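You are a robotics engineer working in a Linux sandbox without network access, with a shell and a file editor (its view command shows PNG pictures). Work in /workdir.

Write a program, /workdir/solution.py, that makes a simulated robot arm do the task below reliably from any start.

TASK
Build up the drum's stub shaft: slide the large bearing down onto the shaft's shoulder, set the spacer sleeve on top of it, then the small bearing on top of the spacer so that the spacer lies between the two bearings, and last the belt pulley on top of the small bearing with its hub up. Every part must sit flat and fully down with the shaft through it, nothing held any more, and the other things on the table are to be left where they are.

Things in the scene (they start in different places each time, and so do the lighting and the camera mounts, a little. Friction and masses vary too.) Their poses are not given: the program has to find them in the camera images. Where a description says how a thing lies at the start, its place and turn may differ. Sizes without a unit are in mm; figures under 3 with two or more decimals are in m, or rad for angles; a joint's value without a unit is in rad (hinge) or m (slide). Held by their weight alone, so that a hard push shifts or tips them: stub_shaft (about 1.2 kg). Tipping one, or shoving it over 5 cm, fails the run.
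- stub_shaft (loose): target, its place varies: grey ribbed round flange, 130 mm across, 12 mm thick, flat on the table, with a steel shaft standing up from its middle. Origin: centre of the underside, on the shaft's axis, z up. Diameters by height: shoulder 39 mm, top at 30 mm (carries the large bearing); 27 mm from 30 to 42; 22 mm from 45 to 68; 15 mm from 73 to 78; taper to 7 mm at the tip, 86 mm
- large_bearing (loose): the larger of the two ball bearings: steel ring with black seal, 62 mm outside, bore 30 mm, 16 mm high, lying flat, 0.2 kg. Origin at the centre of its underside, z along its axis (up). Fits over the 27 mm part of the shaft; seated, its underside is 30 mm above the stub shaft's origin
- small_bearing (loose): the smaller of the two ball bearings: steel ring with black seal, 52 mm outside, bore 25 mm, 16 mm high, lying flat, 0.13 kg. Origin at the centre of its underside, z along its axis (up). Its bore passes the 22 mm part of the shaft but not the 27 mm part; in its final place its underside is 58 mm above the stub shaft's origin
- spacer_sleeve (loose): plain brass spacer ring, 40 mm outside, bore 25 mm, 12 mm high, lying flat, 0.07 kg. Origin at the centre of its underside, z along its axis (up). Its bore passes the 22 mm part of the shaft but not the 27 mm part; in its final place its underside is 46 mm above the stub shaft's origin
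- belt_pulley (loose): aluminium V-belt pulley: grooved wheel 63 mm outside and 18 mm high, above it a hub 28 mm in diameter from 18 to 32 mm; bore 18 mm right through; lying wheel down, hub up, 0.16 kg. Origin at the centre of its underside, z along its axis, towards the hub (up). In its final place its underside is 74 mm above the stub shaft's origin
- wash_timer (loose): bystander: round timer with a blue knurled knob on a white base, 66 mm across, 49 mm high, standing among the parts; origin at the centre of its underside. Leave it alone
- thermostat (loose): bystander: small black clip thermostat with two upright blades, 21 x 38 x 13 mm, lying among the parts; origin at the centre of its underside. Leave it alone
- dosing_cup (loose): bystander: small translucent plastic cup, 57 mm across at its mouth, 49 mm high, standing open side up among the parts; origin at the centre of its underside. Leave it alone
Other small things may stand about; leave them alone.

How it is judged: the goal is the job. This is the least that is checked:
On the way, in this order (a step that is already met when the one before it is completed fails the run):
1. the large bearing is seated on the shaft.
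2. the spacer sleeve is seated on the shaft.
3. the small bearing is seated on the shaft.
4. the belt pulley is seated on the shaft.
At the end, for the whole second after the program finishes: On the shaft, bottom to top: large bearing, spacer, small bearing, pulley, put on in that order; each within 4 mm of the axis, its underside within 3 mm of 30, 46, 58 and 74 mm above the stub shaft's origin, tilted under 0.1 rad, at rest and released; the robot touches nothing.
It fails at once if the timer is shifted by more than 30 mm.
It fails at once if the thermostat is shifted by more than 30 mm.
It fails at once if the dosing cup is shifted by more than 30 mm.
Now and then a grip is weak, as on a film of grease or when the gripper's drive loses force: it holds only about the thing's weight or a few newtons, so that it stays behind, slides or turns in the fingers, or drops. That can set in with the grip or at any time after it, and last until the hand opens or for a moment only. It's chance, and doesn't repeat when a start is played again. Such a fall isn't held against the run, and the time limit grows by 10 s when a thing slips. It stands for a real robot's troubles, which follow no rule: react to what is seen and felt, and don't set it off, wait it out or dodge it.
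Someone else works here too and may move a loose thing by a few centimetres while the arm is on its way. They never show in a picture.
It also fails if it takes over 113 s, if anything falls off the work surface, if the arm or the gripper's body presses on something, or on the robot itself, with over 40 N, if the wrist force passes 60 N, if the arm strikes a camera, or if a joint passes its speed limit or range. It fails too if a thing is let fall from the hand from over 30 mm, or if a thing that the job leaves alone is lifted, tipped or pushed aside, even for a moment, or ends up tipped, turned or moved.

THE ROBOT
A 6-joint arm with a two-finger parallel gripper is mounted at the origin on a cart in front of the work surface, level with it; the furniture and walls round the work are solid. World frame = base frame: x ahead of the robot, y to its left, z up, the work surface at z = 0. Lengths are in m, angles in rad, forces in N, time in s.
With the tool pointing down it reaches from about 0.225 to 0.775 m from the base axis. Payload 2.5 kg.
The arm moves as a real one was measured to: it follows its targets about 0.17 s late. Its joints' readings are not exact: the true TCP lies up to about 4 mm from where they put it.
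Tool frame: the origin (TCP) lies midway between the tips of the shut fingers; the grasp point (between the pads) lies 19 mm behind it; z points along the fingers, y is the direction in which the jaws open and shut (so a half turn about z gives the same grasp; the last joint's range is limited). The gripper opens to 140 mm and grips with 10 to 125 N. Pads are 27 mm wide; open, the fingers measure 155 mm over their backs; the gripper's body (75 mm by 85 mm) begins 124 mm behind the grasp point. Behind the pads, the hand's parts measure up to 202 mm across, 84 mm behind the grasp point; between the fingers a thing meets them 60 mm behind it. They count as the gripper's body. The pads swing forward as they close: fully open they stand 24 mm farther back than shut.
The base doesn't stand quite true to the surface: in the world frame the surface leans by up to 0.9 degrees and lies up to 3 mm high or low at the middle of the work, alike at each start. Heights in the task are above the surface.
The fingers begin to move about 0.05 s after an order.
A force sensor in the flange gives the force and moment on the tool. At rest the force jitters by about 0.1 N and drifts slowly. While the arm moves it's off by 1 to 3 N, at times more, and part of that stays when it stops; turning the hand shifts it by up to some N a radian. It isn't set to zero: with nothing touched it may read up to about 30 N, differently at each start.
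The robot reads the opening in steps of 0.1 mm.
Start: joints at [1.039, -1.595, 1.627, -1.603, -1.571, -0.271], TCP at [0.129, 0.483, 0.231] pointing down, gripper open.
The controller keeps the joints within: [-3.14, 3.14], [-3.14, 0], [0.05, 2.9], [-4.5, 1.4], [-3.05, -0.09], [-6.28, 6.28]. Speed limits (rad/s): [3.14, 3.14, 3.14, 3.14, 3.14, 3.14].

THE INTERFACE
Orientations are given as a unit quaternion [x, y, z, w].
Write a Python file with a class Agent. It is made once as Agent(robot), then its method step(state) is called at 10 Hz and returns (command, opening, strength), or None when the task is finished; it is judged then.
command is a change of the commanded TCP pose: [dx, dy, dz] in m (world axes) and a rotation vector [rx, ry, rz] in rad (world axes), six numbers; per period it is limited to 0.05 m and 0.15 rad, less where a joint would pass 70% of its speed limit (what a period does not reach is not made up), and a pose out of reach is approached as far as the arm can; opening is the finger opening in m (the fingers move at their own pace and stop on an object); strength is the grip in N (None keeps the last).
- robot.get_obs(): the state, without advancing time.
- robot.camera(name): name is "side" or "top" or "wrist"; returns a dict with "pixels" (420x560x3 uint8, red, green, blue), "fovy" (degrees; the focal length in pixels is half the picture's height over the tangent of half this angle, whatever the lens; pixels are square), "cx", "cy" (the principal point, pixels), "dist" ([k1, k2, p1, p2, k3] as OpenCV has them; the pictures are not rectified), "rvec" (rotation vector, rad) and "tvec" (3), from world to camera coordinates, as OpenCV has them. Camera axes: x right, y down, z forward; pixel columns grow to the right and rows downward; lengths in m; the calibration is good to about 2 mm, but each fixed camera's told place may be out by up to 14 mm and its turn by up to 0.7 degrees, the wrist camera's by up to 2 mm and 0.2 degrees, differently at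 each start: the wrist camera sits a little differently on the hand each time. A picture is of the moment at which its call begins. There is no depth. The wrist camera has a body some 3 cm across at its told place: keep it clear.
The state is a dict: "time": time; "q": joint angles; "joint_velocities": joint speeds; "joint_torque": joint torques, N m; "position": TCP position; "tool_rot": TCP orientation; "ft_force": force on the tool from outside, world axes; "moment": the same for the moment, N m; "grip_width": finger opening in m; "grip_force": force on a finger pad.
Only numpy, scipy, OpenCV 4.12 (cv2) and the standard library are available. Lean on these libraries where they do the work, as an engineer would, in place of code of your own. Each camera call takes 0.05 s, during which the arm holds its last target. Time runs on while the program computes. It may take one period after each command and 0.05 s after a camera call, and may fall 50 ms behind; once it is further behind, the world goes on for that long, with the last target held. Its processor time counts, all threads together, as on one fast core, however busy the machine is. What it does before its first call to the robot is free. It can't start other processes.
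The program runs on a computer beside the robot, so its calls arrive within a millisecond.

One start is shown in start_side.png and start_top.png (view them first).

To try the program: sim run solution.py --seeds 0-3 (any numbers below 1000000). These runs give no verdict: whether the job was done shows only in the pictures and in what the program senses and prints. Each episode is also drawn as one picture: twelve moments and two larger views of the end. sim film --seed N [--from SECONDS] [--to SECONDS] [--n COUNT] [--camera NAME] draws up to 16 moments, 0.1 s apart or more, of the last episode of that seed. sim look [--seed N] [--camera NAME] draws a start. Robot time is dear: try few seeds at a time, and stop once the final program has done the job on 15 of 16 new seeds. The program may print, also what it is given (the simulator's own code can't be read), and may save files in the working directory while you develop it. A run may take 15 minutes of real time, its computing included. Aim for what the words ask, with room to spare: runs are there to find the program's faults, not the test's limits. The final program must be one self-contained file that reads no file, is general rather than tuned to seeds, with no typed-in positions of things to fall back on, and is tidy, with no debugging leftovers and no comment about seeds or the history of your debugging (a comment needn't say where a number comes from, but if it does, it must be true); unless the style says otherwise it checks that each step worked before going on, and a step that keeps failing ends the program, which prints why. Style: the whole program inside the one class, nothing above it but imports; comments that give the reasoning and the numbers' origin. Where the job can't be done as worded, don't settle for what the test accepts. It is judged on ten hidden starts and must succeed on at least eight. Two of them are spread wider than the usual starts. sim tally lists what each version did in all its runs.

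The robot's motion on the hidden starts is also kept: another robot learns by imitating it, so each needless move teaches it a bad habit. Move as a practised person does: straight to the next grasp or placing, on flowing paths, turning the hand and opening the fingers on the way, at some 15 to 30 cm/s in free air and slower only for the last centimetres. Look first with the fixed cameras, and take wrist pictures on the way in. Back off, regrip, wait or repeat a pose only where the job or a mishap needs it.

View /workdir/start_side.png

View /workdir/start_top.png

```bash
cd /workdir; ls -la; sim --help; sim run --help; sim look --help; sim film --help; python3 -V; nproc
```

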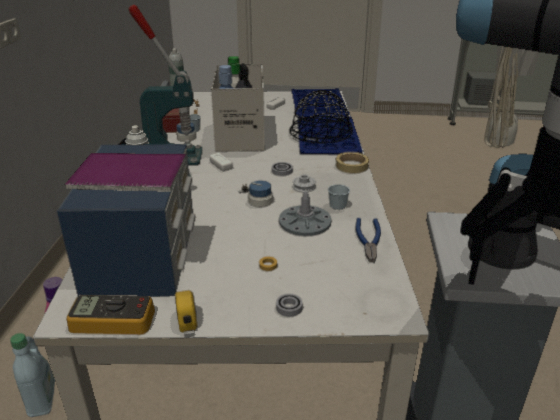

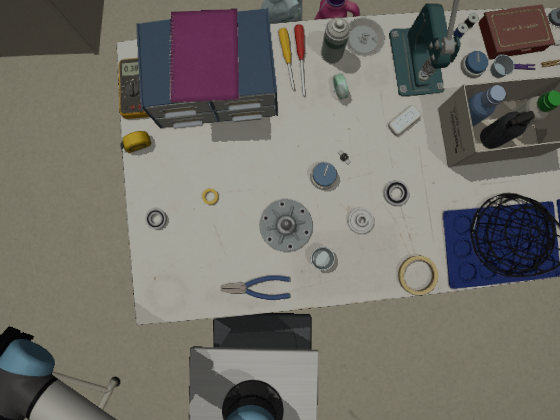

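```text
total 628
drwxr-xr-x  3 agent agent   4096 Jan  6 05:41 .
drwxr-xr-x 23 root  root    4096 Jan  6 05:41 ..
drwxr-xr-x  2 agent agent   4096 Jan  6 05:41 pics
-rw-r--r--  1 agent agent 336059 Jan  1  1970 start_side.png
-rw-r--r--  1 agent agent 289431 Jan  1  1970 start_top.png
usage: sim [-h] {run,look,film,tally} ...

positional arguments:
  {run,look,film,tally}

options:
  -h, --help            show this help message and exit
usage: sim run [-h] [--seeds SEEDS] [--film] program

positional arguments:
  program

options:
  -h, --help     show this help message and exit
  --seeds SEEDS
  --film
usage: sim look [-h] [--seed SEED] [--camera CAMERA]

options:
  -h, --help       show this help message and exit
  --seed SEED
  --camera CAMERA
usage: sim film [-h] [--seed SEED] [--from START] [--to STOP] [--n N]
                [--camera CAMERA]

options:
  -h, --help       show this help message and exit
  --seed SEED
  --from START
  --to STOP
  --n N
  --camera CAMERA
Python 3.13.15
4
```

```bash
cd /workdir; for s in 1 2 3; do sim look --seed $s --camera top; done; sim look --seed 1 --camera wrist; sim look --seed 1;  ls -la . pics; sim tally
```

```text
picture: /workdir/pics/look_1.png
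picture: /workdir/pics/look_2.png
picture: /workdir/pics/look_3.png
picture: /workdir/pics/look_4.png
picture: /workdir/pics/look_5.png
.:
total 628
drwxr-xr-x  3 agent agent   4096 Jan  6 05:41 .
drwxr-xr-x 23 root  root    4096 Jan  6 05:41 ..
drwxr-xr-x  2 agent agent   4096 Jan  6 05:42 pics
-rw-r--r--  1 agent agent 336059 Jan  1  1970 start_side.png
-rw-r--r--  1 agent agent 289431 Jan  1  1970 start_top.png

pics:
total 1484
drwxr-xr-x 2 agent agent   4096 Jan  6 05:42 .
drwxr-xr-x 3 agent agent   4096 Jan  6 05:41 ..
-rw-r--r-- 1 agent agent 286915 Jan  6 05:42 look_1.png
-rw-r--r-- 1 agent agent 292031 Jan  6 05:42 look_2.png
-rw-r--r-- 1 agent agent 289273 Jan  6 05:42 look_3.png
-rw-r--r-- 1 agent agent 296352 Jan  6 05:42 look_4.png
-rw-r--r-- 1 agent agent 335238 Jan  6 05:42 look_5.png
no runs yet
```

```bash
cd /workdir; python3 -c "
import cv2,numpy as np
im=[cv2.imread(f'pics/look_{i}.png') for i in range(1,5)]
print([i.shape for i in im])
cv2.imwrite('m.png',cv2.resize(np.vstack([np.hstack(im[:2]),np.hstack(im[2:])]),None,fx=1.5,fy=1.5,interpolation=cv2.INTER_CUBIC))"
```

View /workdir/m.png

```text
[(420, 560, 3), (420, 560, 3), (420, 560, 3), (420, 560, 3)]
```

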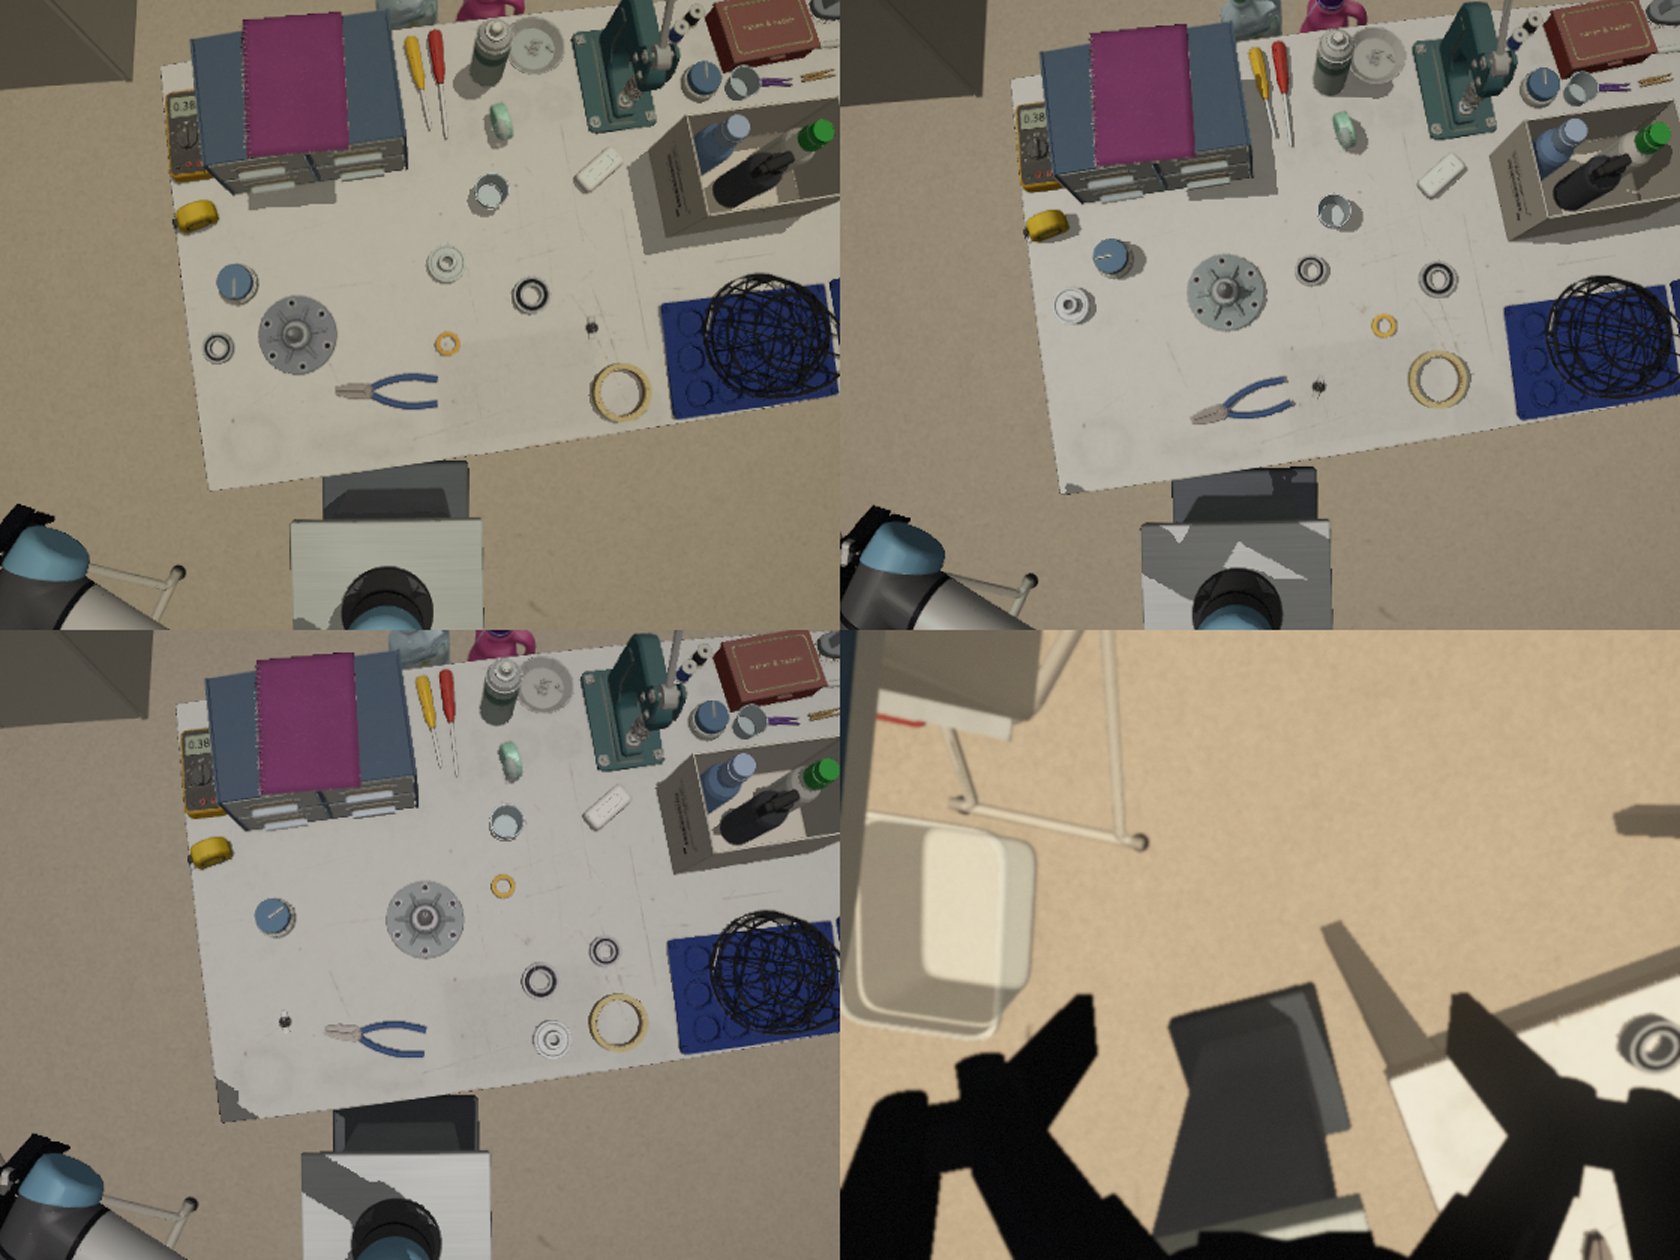

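```bash
cd /workdir; mkdir -p data; cat > probe0.py <<'E'
import pickle,os,time,numpy as np
class Agent:
    def __init__(s,robot):
        s.r=robot
    def step(s,st):
        d={n:s.r.camera(n) for n in('top','side','wrist')}
        d['st']=st
        k=len(os.listdir('/workdir/data'))
        fn='/workdir/data/s_%d.pkl'%time.time_ns()
        pickle.dump(d,open(fn,'wb'))
        print(fn)
        if k==0:
            print(st)
            for n in('top','side','wrist'): print(n,{a:b for a,b in d[n].items() if a!='pixels'})
        return None
E
time sim run probe0.py --seeds 0-3; ls data pics
```

```text
seed 0: ran (1.45 s)
  peaks (forces smoothed over 0.04 s; joint_speed as a share of its limit): {'wrist_N': 0.03, 'joint_speed': 0.0}
  printed:
    /workdir/data/s_1799214158372531280.pkl
seed 1: ran (1.45 s)
  peaks (forces smoothed over 0.04 s; joint_speed as a share of its limit): {'wrist_N': 0.03, 'joint_speed': 0.0}
  printed:
    /workdir/data/s_1799214156869124724.pkl
seed 2: ran (1.45 s)
  peaks (forces smoothed over 0.04 s; joint_speed as a share of its limit): {'wrist_N': 0.03, 'joint_speed': 0.0}
  printed:
    /workdir/data/s_1799214156504076134.pkl
    {'time': 0.0, 'q': array([ 1.038708, -1.5945  ,  1.6272  , -1.6035  , -1.5708  , -0.271296]), 'joint_velocities': array([-2.95621641e-04, -3.24849035e-04,  1.72443786e-04,  5.07602050e-04,
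            2.22893310e-05, -1.86796555e-04]), 'joint_torque': array([ 8.78369904e-02, -2.25003071e+01, -2.37166384e+01, -2.69243319e+00,
           -1.55271535e-04, -2.88272508e-02]), 'position': array([0.1289189 , 0.48310286, 0.23119886]), 'tool_rot': array([7.93046710e-01, 6.09160829e-01, 2.39060118e-06, 1.01550178e-06]), 'ft_force': array([-0.24718302, -1.8580106 , -8.16789626]), 'moment': array([ 0.05887902,  0.11660991, -0.02657649]), 'grip_force': 0.0, 'grip_width': 0.14003000000000002}
    top {'fovy': 42.31133740163801, 'cx': 280.6582342011616, 'cy': 208.05758941056635, 'dist': array([-0.18705858,  0.        ,  0.        ,  0.        ,  0.        ]), 'rvec': array([ 2.14287576, -2.20942562,  0.10024156]), 'tvec': array([-0.0356441 ,  0.51333861,  1.33531209])}
    side {'fovy': 42.49908002356157, 'cx': 276.88215693200783, 'cy': 206.13422956689033, 'dist': array([-0.05770823,  0.        ,  0.        ,  0.        ,  0.        ]), 'rvec': array([ 0.11485316, -2.65911921,  1.5217434 ]), 'tvec': array([0.52779621, 0.06679255, 1.24648088])}
    wrist {'fovy': 60.80084948498097, 'cx': 280.74585952540554, 'cy': 209.86885399042245, 'dist': array([0.0004356, 0.       , 0.       , 0.       , 0.       ]), 'rvec': array([-2.86992442,  0.37404496,  0.04812086]), 'tvec': array([0.00503558, 0.45082363, 0.58494638])}
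seed 3: ran (1.45 s)
  peaks (forces smoothed over 0.04 s; joint_speed as a share of its limit): {'wrist_N': 0.03, 'joint_speed': 0.0}
  printed:
    /workdir/data/s_1799214156590768712.pkl
4 run
data:
s_1799214156504076134.pkl
s_1799214156590768712.pkl
s_1799214156869124724.pkl
s_1799214158372531280.pkl

pics:
look_1.png
look_2.png
look_3.png
look_4.png
look_5.png

real	0m6.530s
user	0m0.043s
sys	0m0.004s
```

```bash
cd /workdir; sim run probe0.py --seeds 4-23 > /tmp/o.txt; python3 - <<'E'
import re,os
t=open('/tmp/o.txt').read()
for s,f in re.findall(r'seed (\d+):.*?(/workdir/data/s_\d+.pkl)',t,re.S): os.rename(f,f'/workdir/data/start{s}.pkl')
for s,f in enumerate(['s_1799214158372531280','s_1799214156869124724','s_1799214156504076134','s_1799214156590768712']): os.rename(f'/workdir/data/{f}.pkl',f'/workdir/data/start{s}.pkl')
E
cat > /tmp/a.py <<'E'
import pickle,numpy as np,cv2
from scipy.spatial.transform import Rotation as R
np.set_printoptions(precision=4,suppress=True)
ims=[]
for s in range(24):
    d=pickle.load(open(f'/workdir/data/start{s}.pkl','rb'))
    st=d['st'];Rt=R.from_quat(st['tool_rot']).as_matrix()
    out=[]
    for n in('top','side','wrist'):
        c=d[n];Rm=cv2.Rodrigues(c['rvec'])[0];C=-Rm.T@c['tvec']
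        if n=='wrist':
            C=Rt.T@(C-st['position']); 
            if s==0: print(Rt.T@Rm.T, Rt)
        out+=[C,round(c['fovy'],2),round(c['dist'][0],3)]
    if s<8:print(*out)
    c=d['top'];f=210/np.tan(np.radians(c['fovy']/2));K=np.array([[f,0,c['cx']],[0,f,c['cy']],[0,0,1]])
    xs=np.arange(0.85,0.15,-0.002);ys=np.arange(0.5,-0.55,-0.002)
    X,Y=np.meshgrid(xs,ys,indexing='ij');P=np.stack([X,Y,0*X+0.01],-1).reshape(-1,3)
    uv=cv2.projectPoints(P,c['rvec'],c['tvec'],K,c['dist'])[0].reshape(*X.shape,2).astype('f4')
    im=cv2.remap(c['pixels'][...,::-1],uv[...,0],uv[...,1],cv2.INTER_CUBIC)
    for x in np.arange(.2,.85,.1):
        for y in np.arange(-.5,.5,.1): cv2.circle(im,(int((0.5-y)/.002),int((.85-x)/.002)),1,(0,0,255),-1)
    cv2.putText(im,str(s),(5,20),0,.7,(0,0,255),2)
    ims.append(im)
for k in range(2):
    cv2.imwrite(f'/workdir/m{k}.png',np.vstack([np.hstack(ims[k*12+i*3:k*12+i*3+3]) for i in range(4)]))
E
python3 /tmp/a.py
```

View /workdir/m0.png

View /workdir/m1.png

```text
[[ 0.0015 -0.9691 -0.2466]
 [ 1.      0.0016 -0.0005]
 [ 0.0009 -0.2466  0.9691]] [[ 0.2578  0.9662  0.    ]
 [ 0.9662 -0.2578  0.    ]
 [ 0.      0.     -1.    ]]
[ 0.407  -0.0278  1.349 ] 42.31 -0.187 [0.3736 1.0842 0.6816] 42.5 -0.058 [ 0.0812 -0.0055 -0.2245] 60.8 0.0
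[ 0.3969 -0.0355  1.3382] 42.31 -0.187 [0.3913 1.0886 0.7057] 42.5 -0.058 [ 0.0812 -0.0055 -0.2245] 60.8 0.0
[ 0.3901 -0.0466  1.376 ] 42.31 -0.187 [0.3986 1.0884 0.7023] 42.5 -0.058 [ 0.0812 -0.0055 -0.2245] 60.8 0.0
[ 0.4044 -0.0465  1.3693] 42.31 -0.187 [0.3729 1.0895 0.7003] 42.5 -0.058 [ 0.0812 -0.0055 -0.2245] 60.8 0.0
[ 0.4008 -0.0385  1.3313] 42.31 -0.187 [0.3799 1.0871 0.7065] 42.5 -0.058 [ 0.0812 -0.0055 -0.2245] 60.8 0.0
[ 0.3776 -0.0395  1.3636] 42.31 -0.187 [0.3979 1.0775 0.6962] 42.5 -0.058 [ 0.0812 -0.0055 -0.2245] 60.8 0.0
[ 0.3818 -0.0562  1.3704] 42.31 -0.187 [0.373  1.0869 0.7121] 42.5 -0.058 [ 0.0812 -0.0055 -0.2245] 60.8 0.0
[ 0.3962 -0.0308  1.3369] 42.31 -0.187 [0.3734 1.0697 0.6808] 42.5 -0.058 [ 0.0812 -0.0055 -0.2245] 60.8 0.0
```

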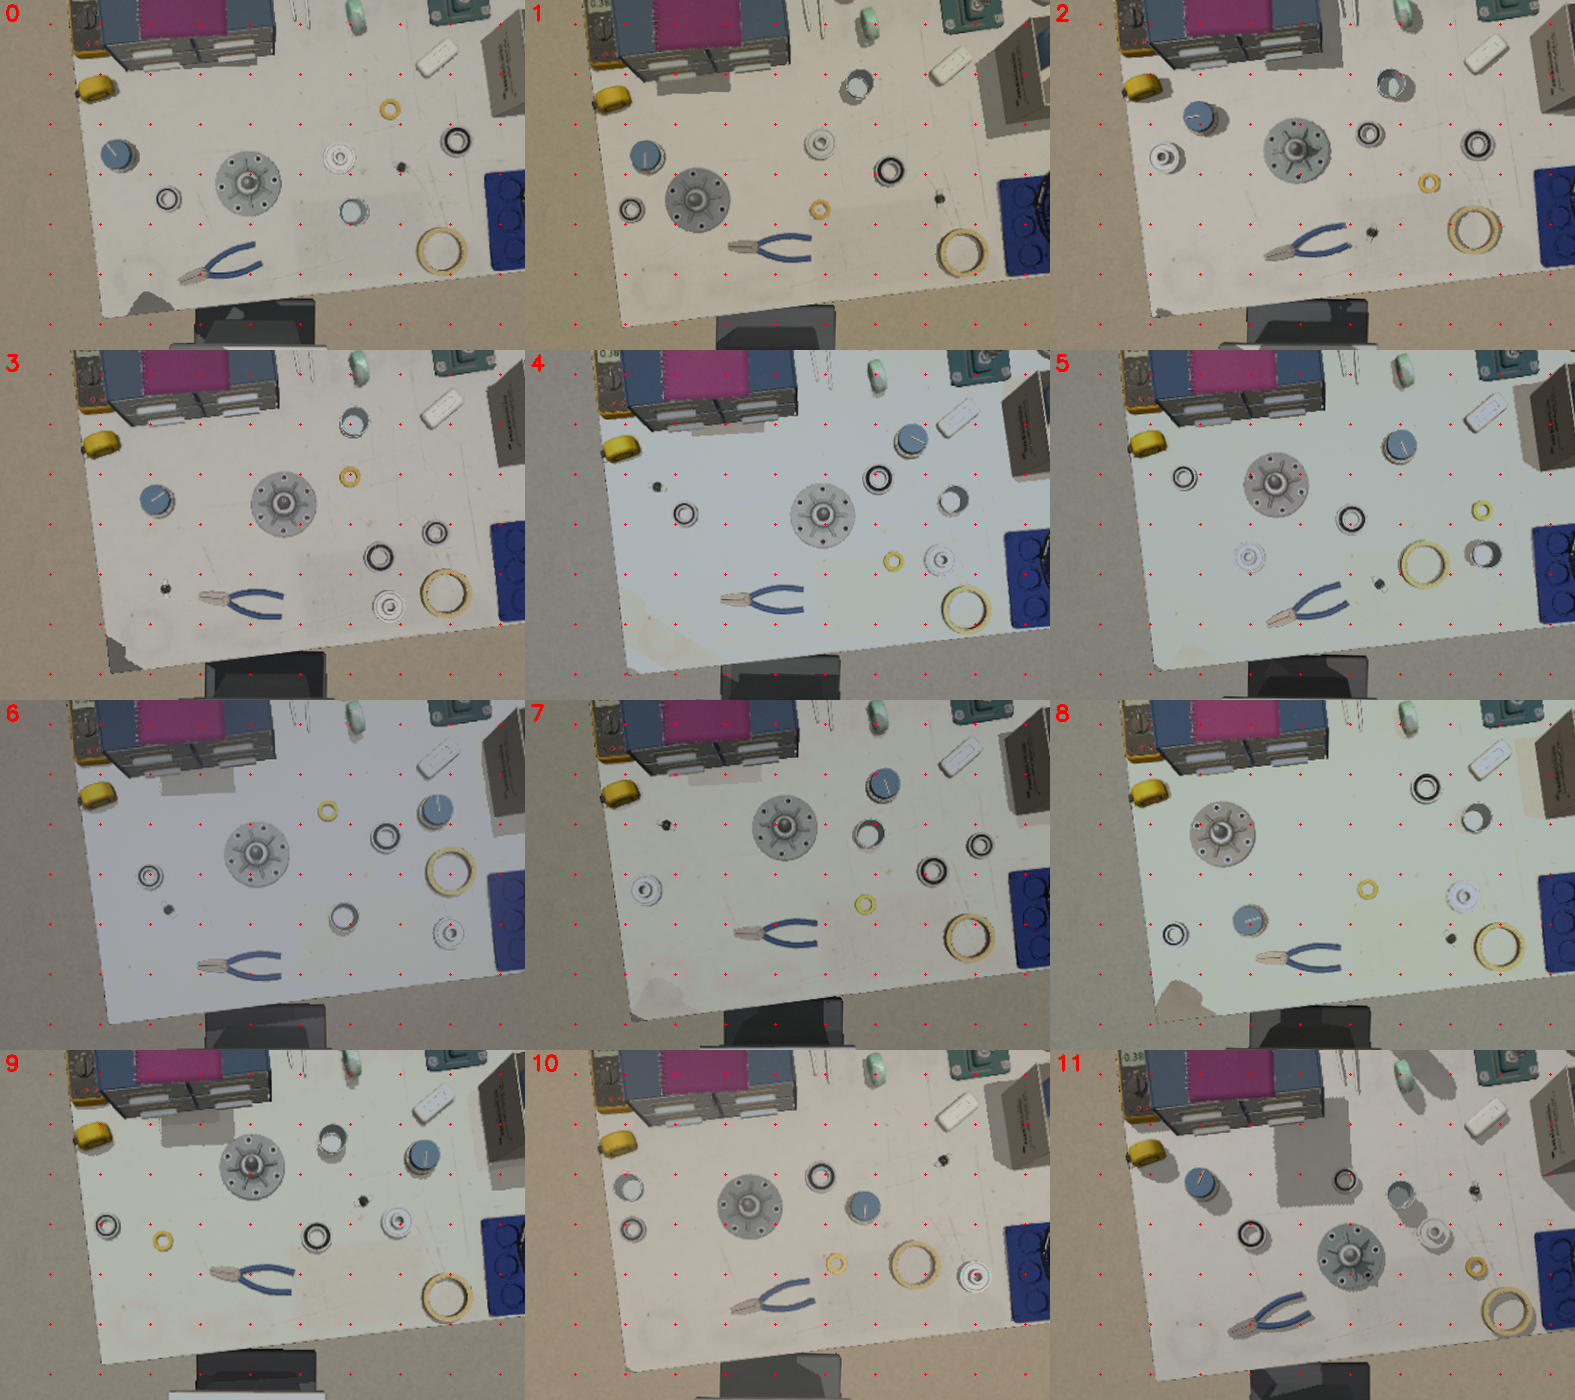

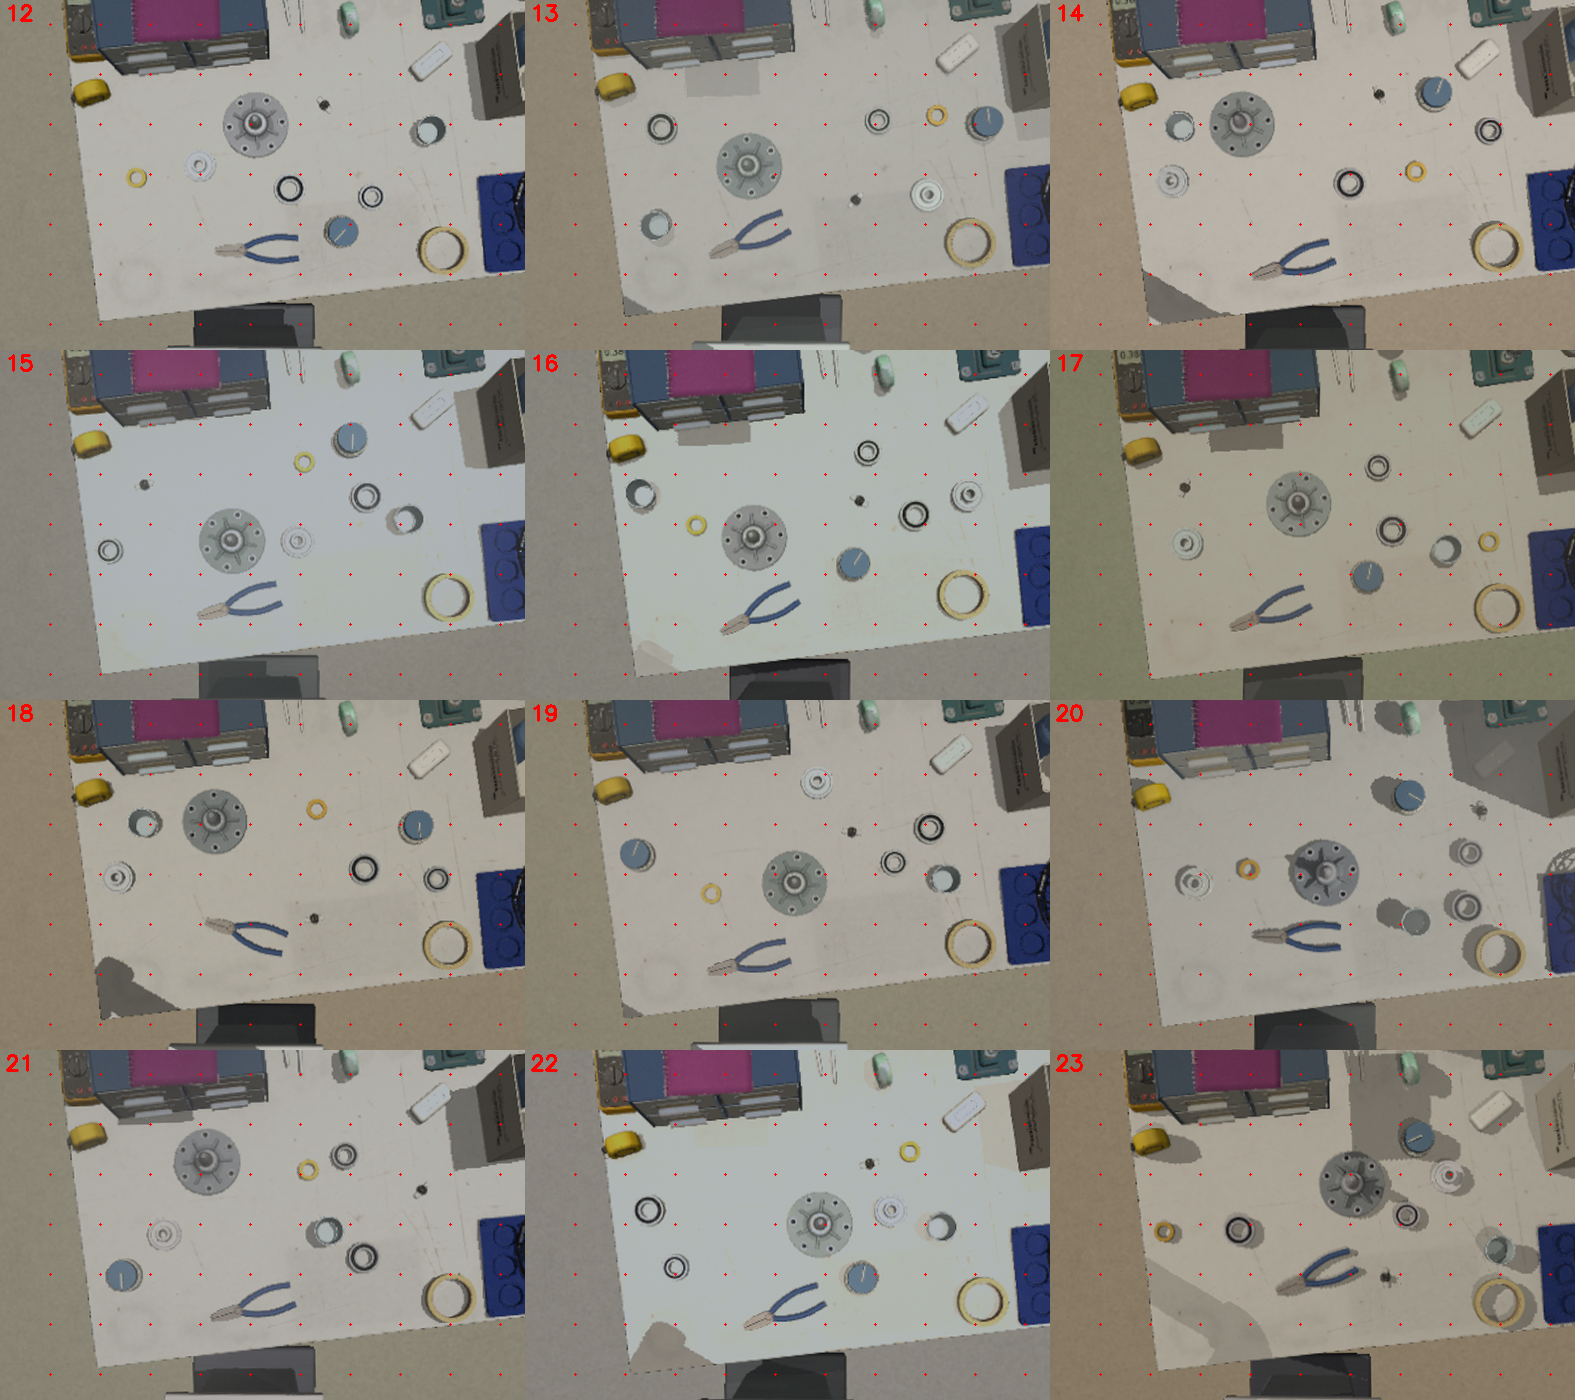

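```bash
cd /workdir; cat > probe1.py <<'E'
import pickle,os,time,numpy as np
from scipy.spatial.transform import Rotation as R
class Agent:
    def __init__(s,robot):
        s.r=robot;s.g=s.run();s.log=[];s.pics=[];s.op=0.14
    def step(s,st):
        s.st=st
        c=next(s.g,None)
        if c is None:
            pickle.dump((s.log,s.pics),open('/workdir/data/p1.pkl','wb'));return None
        s.log.append((st,s.p.copy(),s.op))
        return c,s.op,40
    def pic(s,tag):
        o=s.r.get_obs();c=s.r.camera('wrist');s.pics.append((tag,o,c))
    def go(s,p,yaw,T,cam=None):
        p0=s.p.copy();y0=s.yaw;n=int(T*10)
        for i in range(1,n+1):
            if cam and i%cam==0:s.pic('mv')
            u=i/n;u=u*u*(3-2*u);q=p0+(np.array(p)-p0)*u;y=y0+(yaw-y0)*u
            d=np.r_[q-s.p,0,0,y-s.yaw];s.p=q;s.yaw=y
            yield d
    def wait(s,n):
        for i in range(n): yield np.zeros(6)
    def run(s):
        s.p=s.st['position'].copy();m=R.from_quat(s.st['tool_rot']).as_matrix();s.yaw=np.arctan2(m[1,0],m[0,0])
        s.op=.08
        yield from s.go([.454,.164,.15],0,2.2,1)
        yield from s.go([.454,.164,.04],0,.8);yield from s.wait(5);s.pic('small')
        yield from s.go([.454,.164,.12],0,.6)
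        yield from s.go([.484,.004,.12],0,1,2);yield from s.wait(5);s.pic('shaft')
        yield from s.go([.536,-.178,.12],0,1,2)
        yield from s.go([.536,-.178,.05],0,.6);yield from s.wait(5);s.pic('pulley')
        s.op=.05
        yield from s.go([.632,-.28,.04],0,1,2);yield from s.wait(5);s.pic('spacer')
        s.op=.09
        yield from s.go([.57,-.412,.04],0,1,2);yield from s.wait(5);s.pic('large')
E
sim run probe1.py --seeds 0; python3 - <<'E'
import pickle,numpy as np,cv2
np.set_printoptions(precision=4,suppress=True,linewidth=200)
log,pics=pickle.load(open('/workdir/data/p1.pkl','rb'))
for st,p,op in log[:60]: print(round(st['time'],3),p,st['position'],st['ft_force'],st['grip_width'])
im=[c['pixels'][...,::-1] for t,o,c in pics if t!='mv']+[pics[16][2]['pixels'][...,::-1]]
cv2.imwrite('m.png',np.vstack([np.hstack(im[:3]),np.hstack(im[3:])]))
from scipy.spatial.transform import Rotation as R
for t,o,c in pics[:22:3]:
    Rm=cv2.Rodrigues(c['rvec'])[0];C=-Rm.T@c['tvec'];print(o['time'],R.from_quat(o['tool_rot']).as_matrix().T@(C-o['position']))
E
```

View /workdir/m.png

```text
seed 0: ran (14.35 s)
  peaks (forces smoothed over 0.04 s; joint_speed as a share of its limit): {'wrist_N': 1.33, 'joint_speed': 0.17}
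seed 0 drawn, picture: /workdir/pics/film_25_0.png
1 run
0.0 [0.1309 0.4812 0.2307] [0.1289 0.4831 0.2312] [ 3.2353  5.6267 -9.387 ] 0.14003000000000002
0.15 [0.1365 0.4757 0.2293] [0.1291 0.4829 0.2312] [ 2.9673  6.1492 -9.7387] 0.13013
0.3 [0.1454 0.4669 0.2271] [0.1308 0.4812 0.2307] [ 1.8522  5.575  -9.4088] 0.09262000000000001
0.45 [0.1573 0.4553 0.2241] [0.1357 0.4765 0.2295] [ 2.582   6.2534 -9.0626] 0.07997
0.6 [0.1717 0.4411 0.2205] [0.1439 0.4685 0.2275] [ 2.1475  6.1793 -9.5737] 0.07997
0.75 [0.1883 0.4248 0.2164] [0.1551 0.4576 0.2247] [ 1.9179  6.3376 -8.6428] 0.07997
0.9 [0.2067 0.4067 0.2118] [0.1689 0.4442 0.2213] [ 2.6107  6.3411 -9.6697] 0.07997
1.05 [0.2266 0.3872 0.2068] [0.185  0.4285 0.2173] [ 3.0311  6.3892 -9.5082] 0.07997
1.2 [0.2476 0.3666 0.2015] [0.203  0.4109 0.2128] [ 4.5324  7.2981 -9.9697] 0.07997
1.35 [0.2694 0.3452 0.1961] [0.2226 0.3918 0.2079] [  3.4841   6.2149 -10.3821] 0.07997
1.5 [0.2915 0.3236 0.1906] [0.2433 0.3715 0.2028] [ 4.2994  7.0915 -9.4572] 0.07997
1.65 [0.3136 0.3019 0.1851] [0.2648 0.3504 0.1974] [ 5.3343  6.7417 -9.0796] 0.07997
1.8 [0.3353 0.2805 0.1796] [0.2868 0.3289 0.1919] [ 4.5387  5.1688 -9.6619] 0.07997
1.95 [0.3563 0.2599 0.1744] [0.3088 0.3073 0.1864] [ 6.6975  5.2622 -9.8811] 0.07997
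2.1 [0.3762 0.2404 0.1694] [0.3306 0.2859 0.1809] [ 5.1742  4.2513 -9.0439] 0.07997
2.25 [0.3947 0.2223 0.1648] [0.3516 0.2652 0.1757] [ 5.8617  3.8679 -8.6242] 0.07997
2.4 [0.4113 0.206  0.1607] [0.3717 0.2454 0.1706] [  6.0952   3.6977 -10.2068] 0.07997
2.55 [0.4257 0.1918 0.1571] [0.3904 0.227  0.166 ] [ 6.4817  2.8091 -9.6281] 0.07997
2.7 [0.4375 0.1802 0.1541] [0.4073 0.2103 0.1617] [  6.3993   3.1163 -10.5509] 0.07997
2.85 [0.4464 0.1714 0.1519] [0.4221 0.1956 0.158 ] [ 6.7547  1.0537 -9.2578] 0.07997
3.0 [0.452  0.1659 0.1505] [0.4344 0.1834 0.1549] [ 6.6755  0.4813 -9.5726] 0.07997
3.15 [0.454 0.164 0.15 ] [0.4439 0.174  0.1525] [  7.3051   1.0014 -10.4081] 0.07997
3.3 [0.454  0.164  0.1453] [0.4502 0.1677 0.1509] [ 7.1104  1.1164 -9.9364] 0.07997
3.4 [0.454  0.164  0.1328] [0.4526 0.1655 0.15  ] [ 6.7333  0.8447 -8.8185] 0.07997
3.5 [0.454  0.164  0.1152] [0.4537 0.1645 0.1465] [ 7.2293  1.7718 -8.539 ] 0.07997
3.6 [0.454 0.164 0.095] [0.4542 0.1642 0.1376] [ 6.6928  0.7257 -9.4937] 0.07997
3.7 [0.454  0.164  0.0748] [0.4544 0.1641 0.1234] [ 7.3816  0.6715 -8.5434] 0.07997
3.8 [0.454  0.164  0.0572] [0.4545 0.1641 0.1055] [ 7.6515  0.3419 -8.5026] 0.07997
3.9 [0.454  0.164  0.0447] [0.4545 0.164  0.0861] [  7.6248   0.3124 -10.3486] 0.07997
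4.0 [0.454 0.164 0.04 ] [0.4544 0.164  0.068 ] [ 6.3286  1.8673 -9.8947] 0.07997
4.1 [0.454 0.164 0.04 ] [0.4541 0.164  0.0535] [  7.5024   0.2596 -10.223 ] 0.07997
4.2 [0.454 0.164 0.04 ] [0.4539 0.164  0.0449] [ 7.5405  0.9464 -9.5622] 0.07997
4.3 [0.454 0.164 0.04 ] [0.4539 0.164  0.0416] [ 7.8878  0.7496 -9.79  ] 0.07997
4.4 [0.454 0.164 0.04 ] [0.4539 0.164  0.0405] [ 6.8225  0.8492 -9.7591] 0.07997
4.5 [0.454 0.164 0.04 ] [0.454  0.164  0.0401] [ 7.5706  0.7456 -9.6288] 0.07997
4.6 [0.454  0.164  0.0459] [0.454 0.164 0.04 ] [ 7.5037  0.9353 -9.7065] 0.07997
4.75 [0.454  0.164  0.0607] [0.4539 0.164  0.0405] [ 7.2563  0.1329 -9.8554] 0.07997
4.85 [0.454 0.164 0.08 ] [0.4538 0.164  0.0444] [  7.4555   0.0037 -11.4023] 0.07997
4.95 [0.454  0.164  0.0993] [0.4539 0.164  0.0547] [  7.6706   1.1261 -11.3079] 0.07997
5.05 [0.454  0.164  0.1141] [0.4542 0.164  0.0704] [  7.328    0.5152 -10.4897] 0.07997
5.15 [0.454 0.164 0.12 ] [0.4544 0.164  0.0883] [  5.4778   0.3515 -10.551 ] 0.07997
5.25 [0.4548 0.1595 0.12  ] [0.4545 0.164  0.1041] [ 7.0921 -0.8978 -9.1194] 0.07997
5.35 [0.4571 0.1474 0.12  ] [0.4545 0.1637 0.1141] [ 7.3812  1.8855 -8.3068] 0.07997
5.5 [0.4605 0.1294 0.12  ] [0.455  0.1597 0.119 ] [  6.73     1.5764 -10.2115] 0.07997
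5.6 [0.4646 0.1077 0.12  ] [0.4564 0.1517 0.1197] [ 6.5074  2.3503 -9.3309] 0.07997
5.75 [0.469 0.084 0.12 ] [0.4599 0.1334 0.12  ] [ 7.3956  1.9792 -9.2469] 0.07997
5.85 [0.4734 0.0603 0.12  ] [0.4631 0.1172 0.12  ] [ 7.5159  1.885  -9.9944] 0.07997
6.0 [0.4775 0.0386 0.12  ] [0.4682 0.0903 0.12  ] [ 8.3379  2.8724 -9.2622] 0.07997
6.1 [0.4809 0.0206 0.12  ] [0.4717 0.0717 0.12  ] [ 7.488   2.6518 -9.2155] 0.07997
6.25 [0.4832 0.0085 0.12  ] [0.4766 0.0452 0.12  ] [ 6.462   1.4839 -9.5302] 0.07997
6.35 [0.484 0.004 0.12 ] [0.4794 0.0302 0.12  ] [ 7.2663  1.0122 -8.8427] 0.07997
6.5 [0.484 0.004 0.12 ] [0.4824 0.0132 0.12  ] [ 6.6506  0.7335 -9.6568] 0.07997
6.6 [0.484 0.004 0.12 ] [0.4834 0.0076 0.12  ] [ 7.2589  0.4608 -9.5186] 0.07997
6.7 [0.484 0.004 0.12 ] [0.4838 0.0051 0.12  ] [ 7.6949  1.6992 -9.5709] 0.07997
6.8 [0.484 0.004 0.12 ] [0.4839 0.0043 0.12  ] [ 6.9432  1.8347 -9.5545] 0.07997
6.9 [0.484 0.004 0.12 ] [0.484  0.0041 0.12  ] [ 6.6435  1.5428 -9.4085] 0.07997
7.0 [ 0.4855 -0.0011  0.12  ] [0.484 0.004 0.12 ] [ 6.8996  2.4023 -9.8246] 0.07997
7.15 [ 0.4894 -0.0149  0.12  ] [0.4841 0.0036 0.12  ] [ 6.7122  2.2662 -9.6371] 0.07997
7.3 [ 0.4952 -0.0353  0.12  ] [ 0.4854 -0.0009  0.12  ] [  7.2013   1.8497 -10.1188] 0.07997
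7.4 [ 0.5023 -0.0601  0.12  ] [ 0.4881 -0.01    0.12  ] [ 6.956   2.2784 -8.8259] 0.07997
0.0 [ 0.0812 -0.0055 -0.2245]
0.45 [ 0.0812 -0.0055 -0.2245]
0.9 [ 0.0812 -0.0055 -0.2245]
1.35 [ 0.0812 -0.0055 -0.2245]
1.8 [ 0.0812 -0.0055 -0.2245]
2.25 [ 0.0812 -0.0055 -0.2245]
2.7 [ 0.0811 -0.0055 -0.2245]
3.15 [ 0.0812 -0.0055 -0.2245]
```

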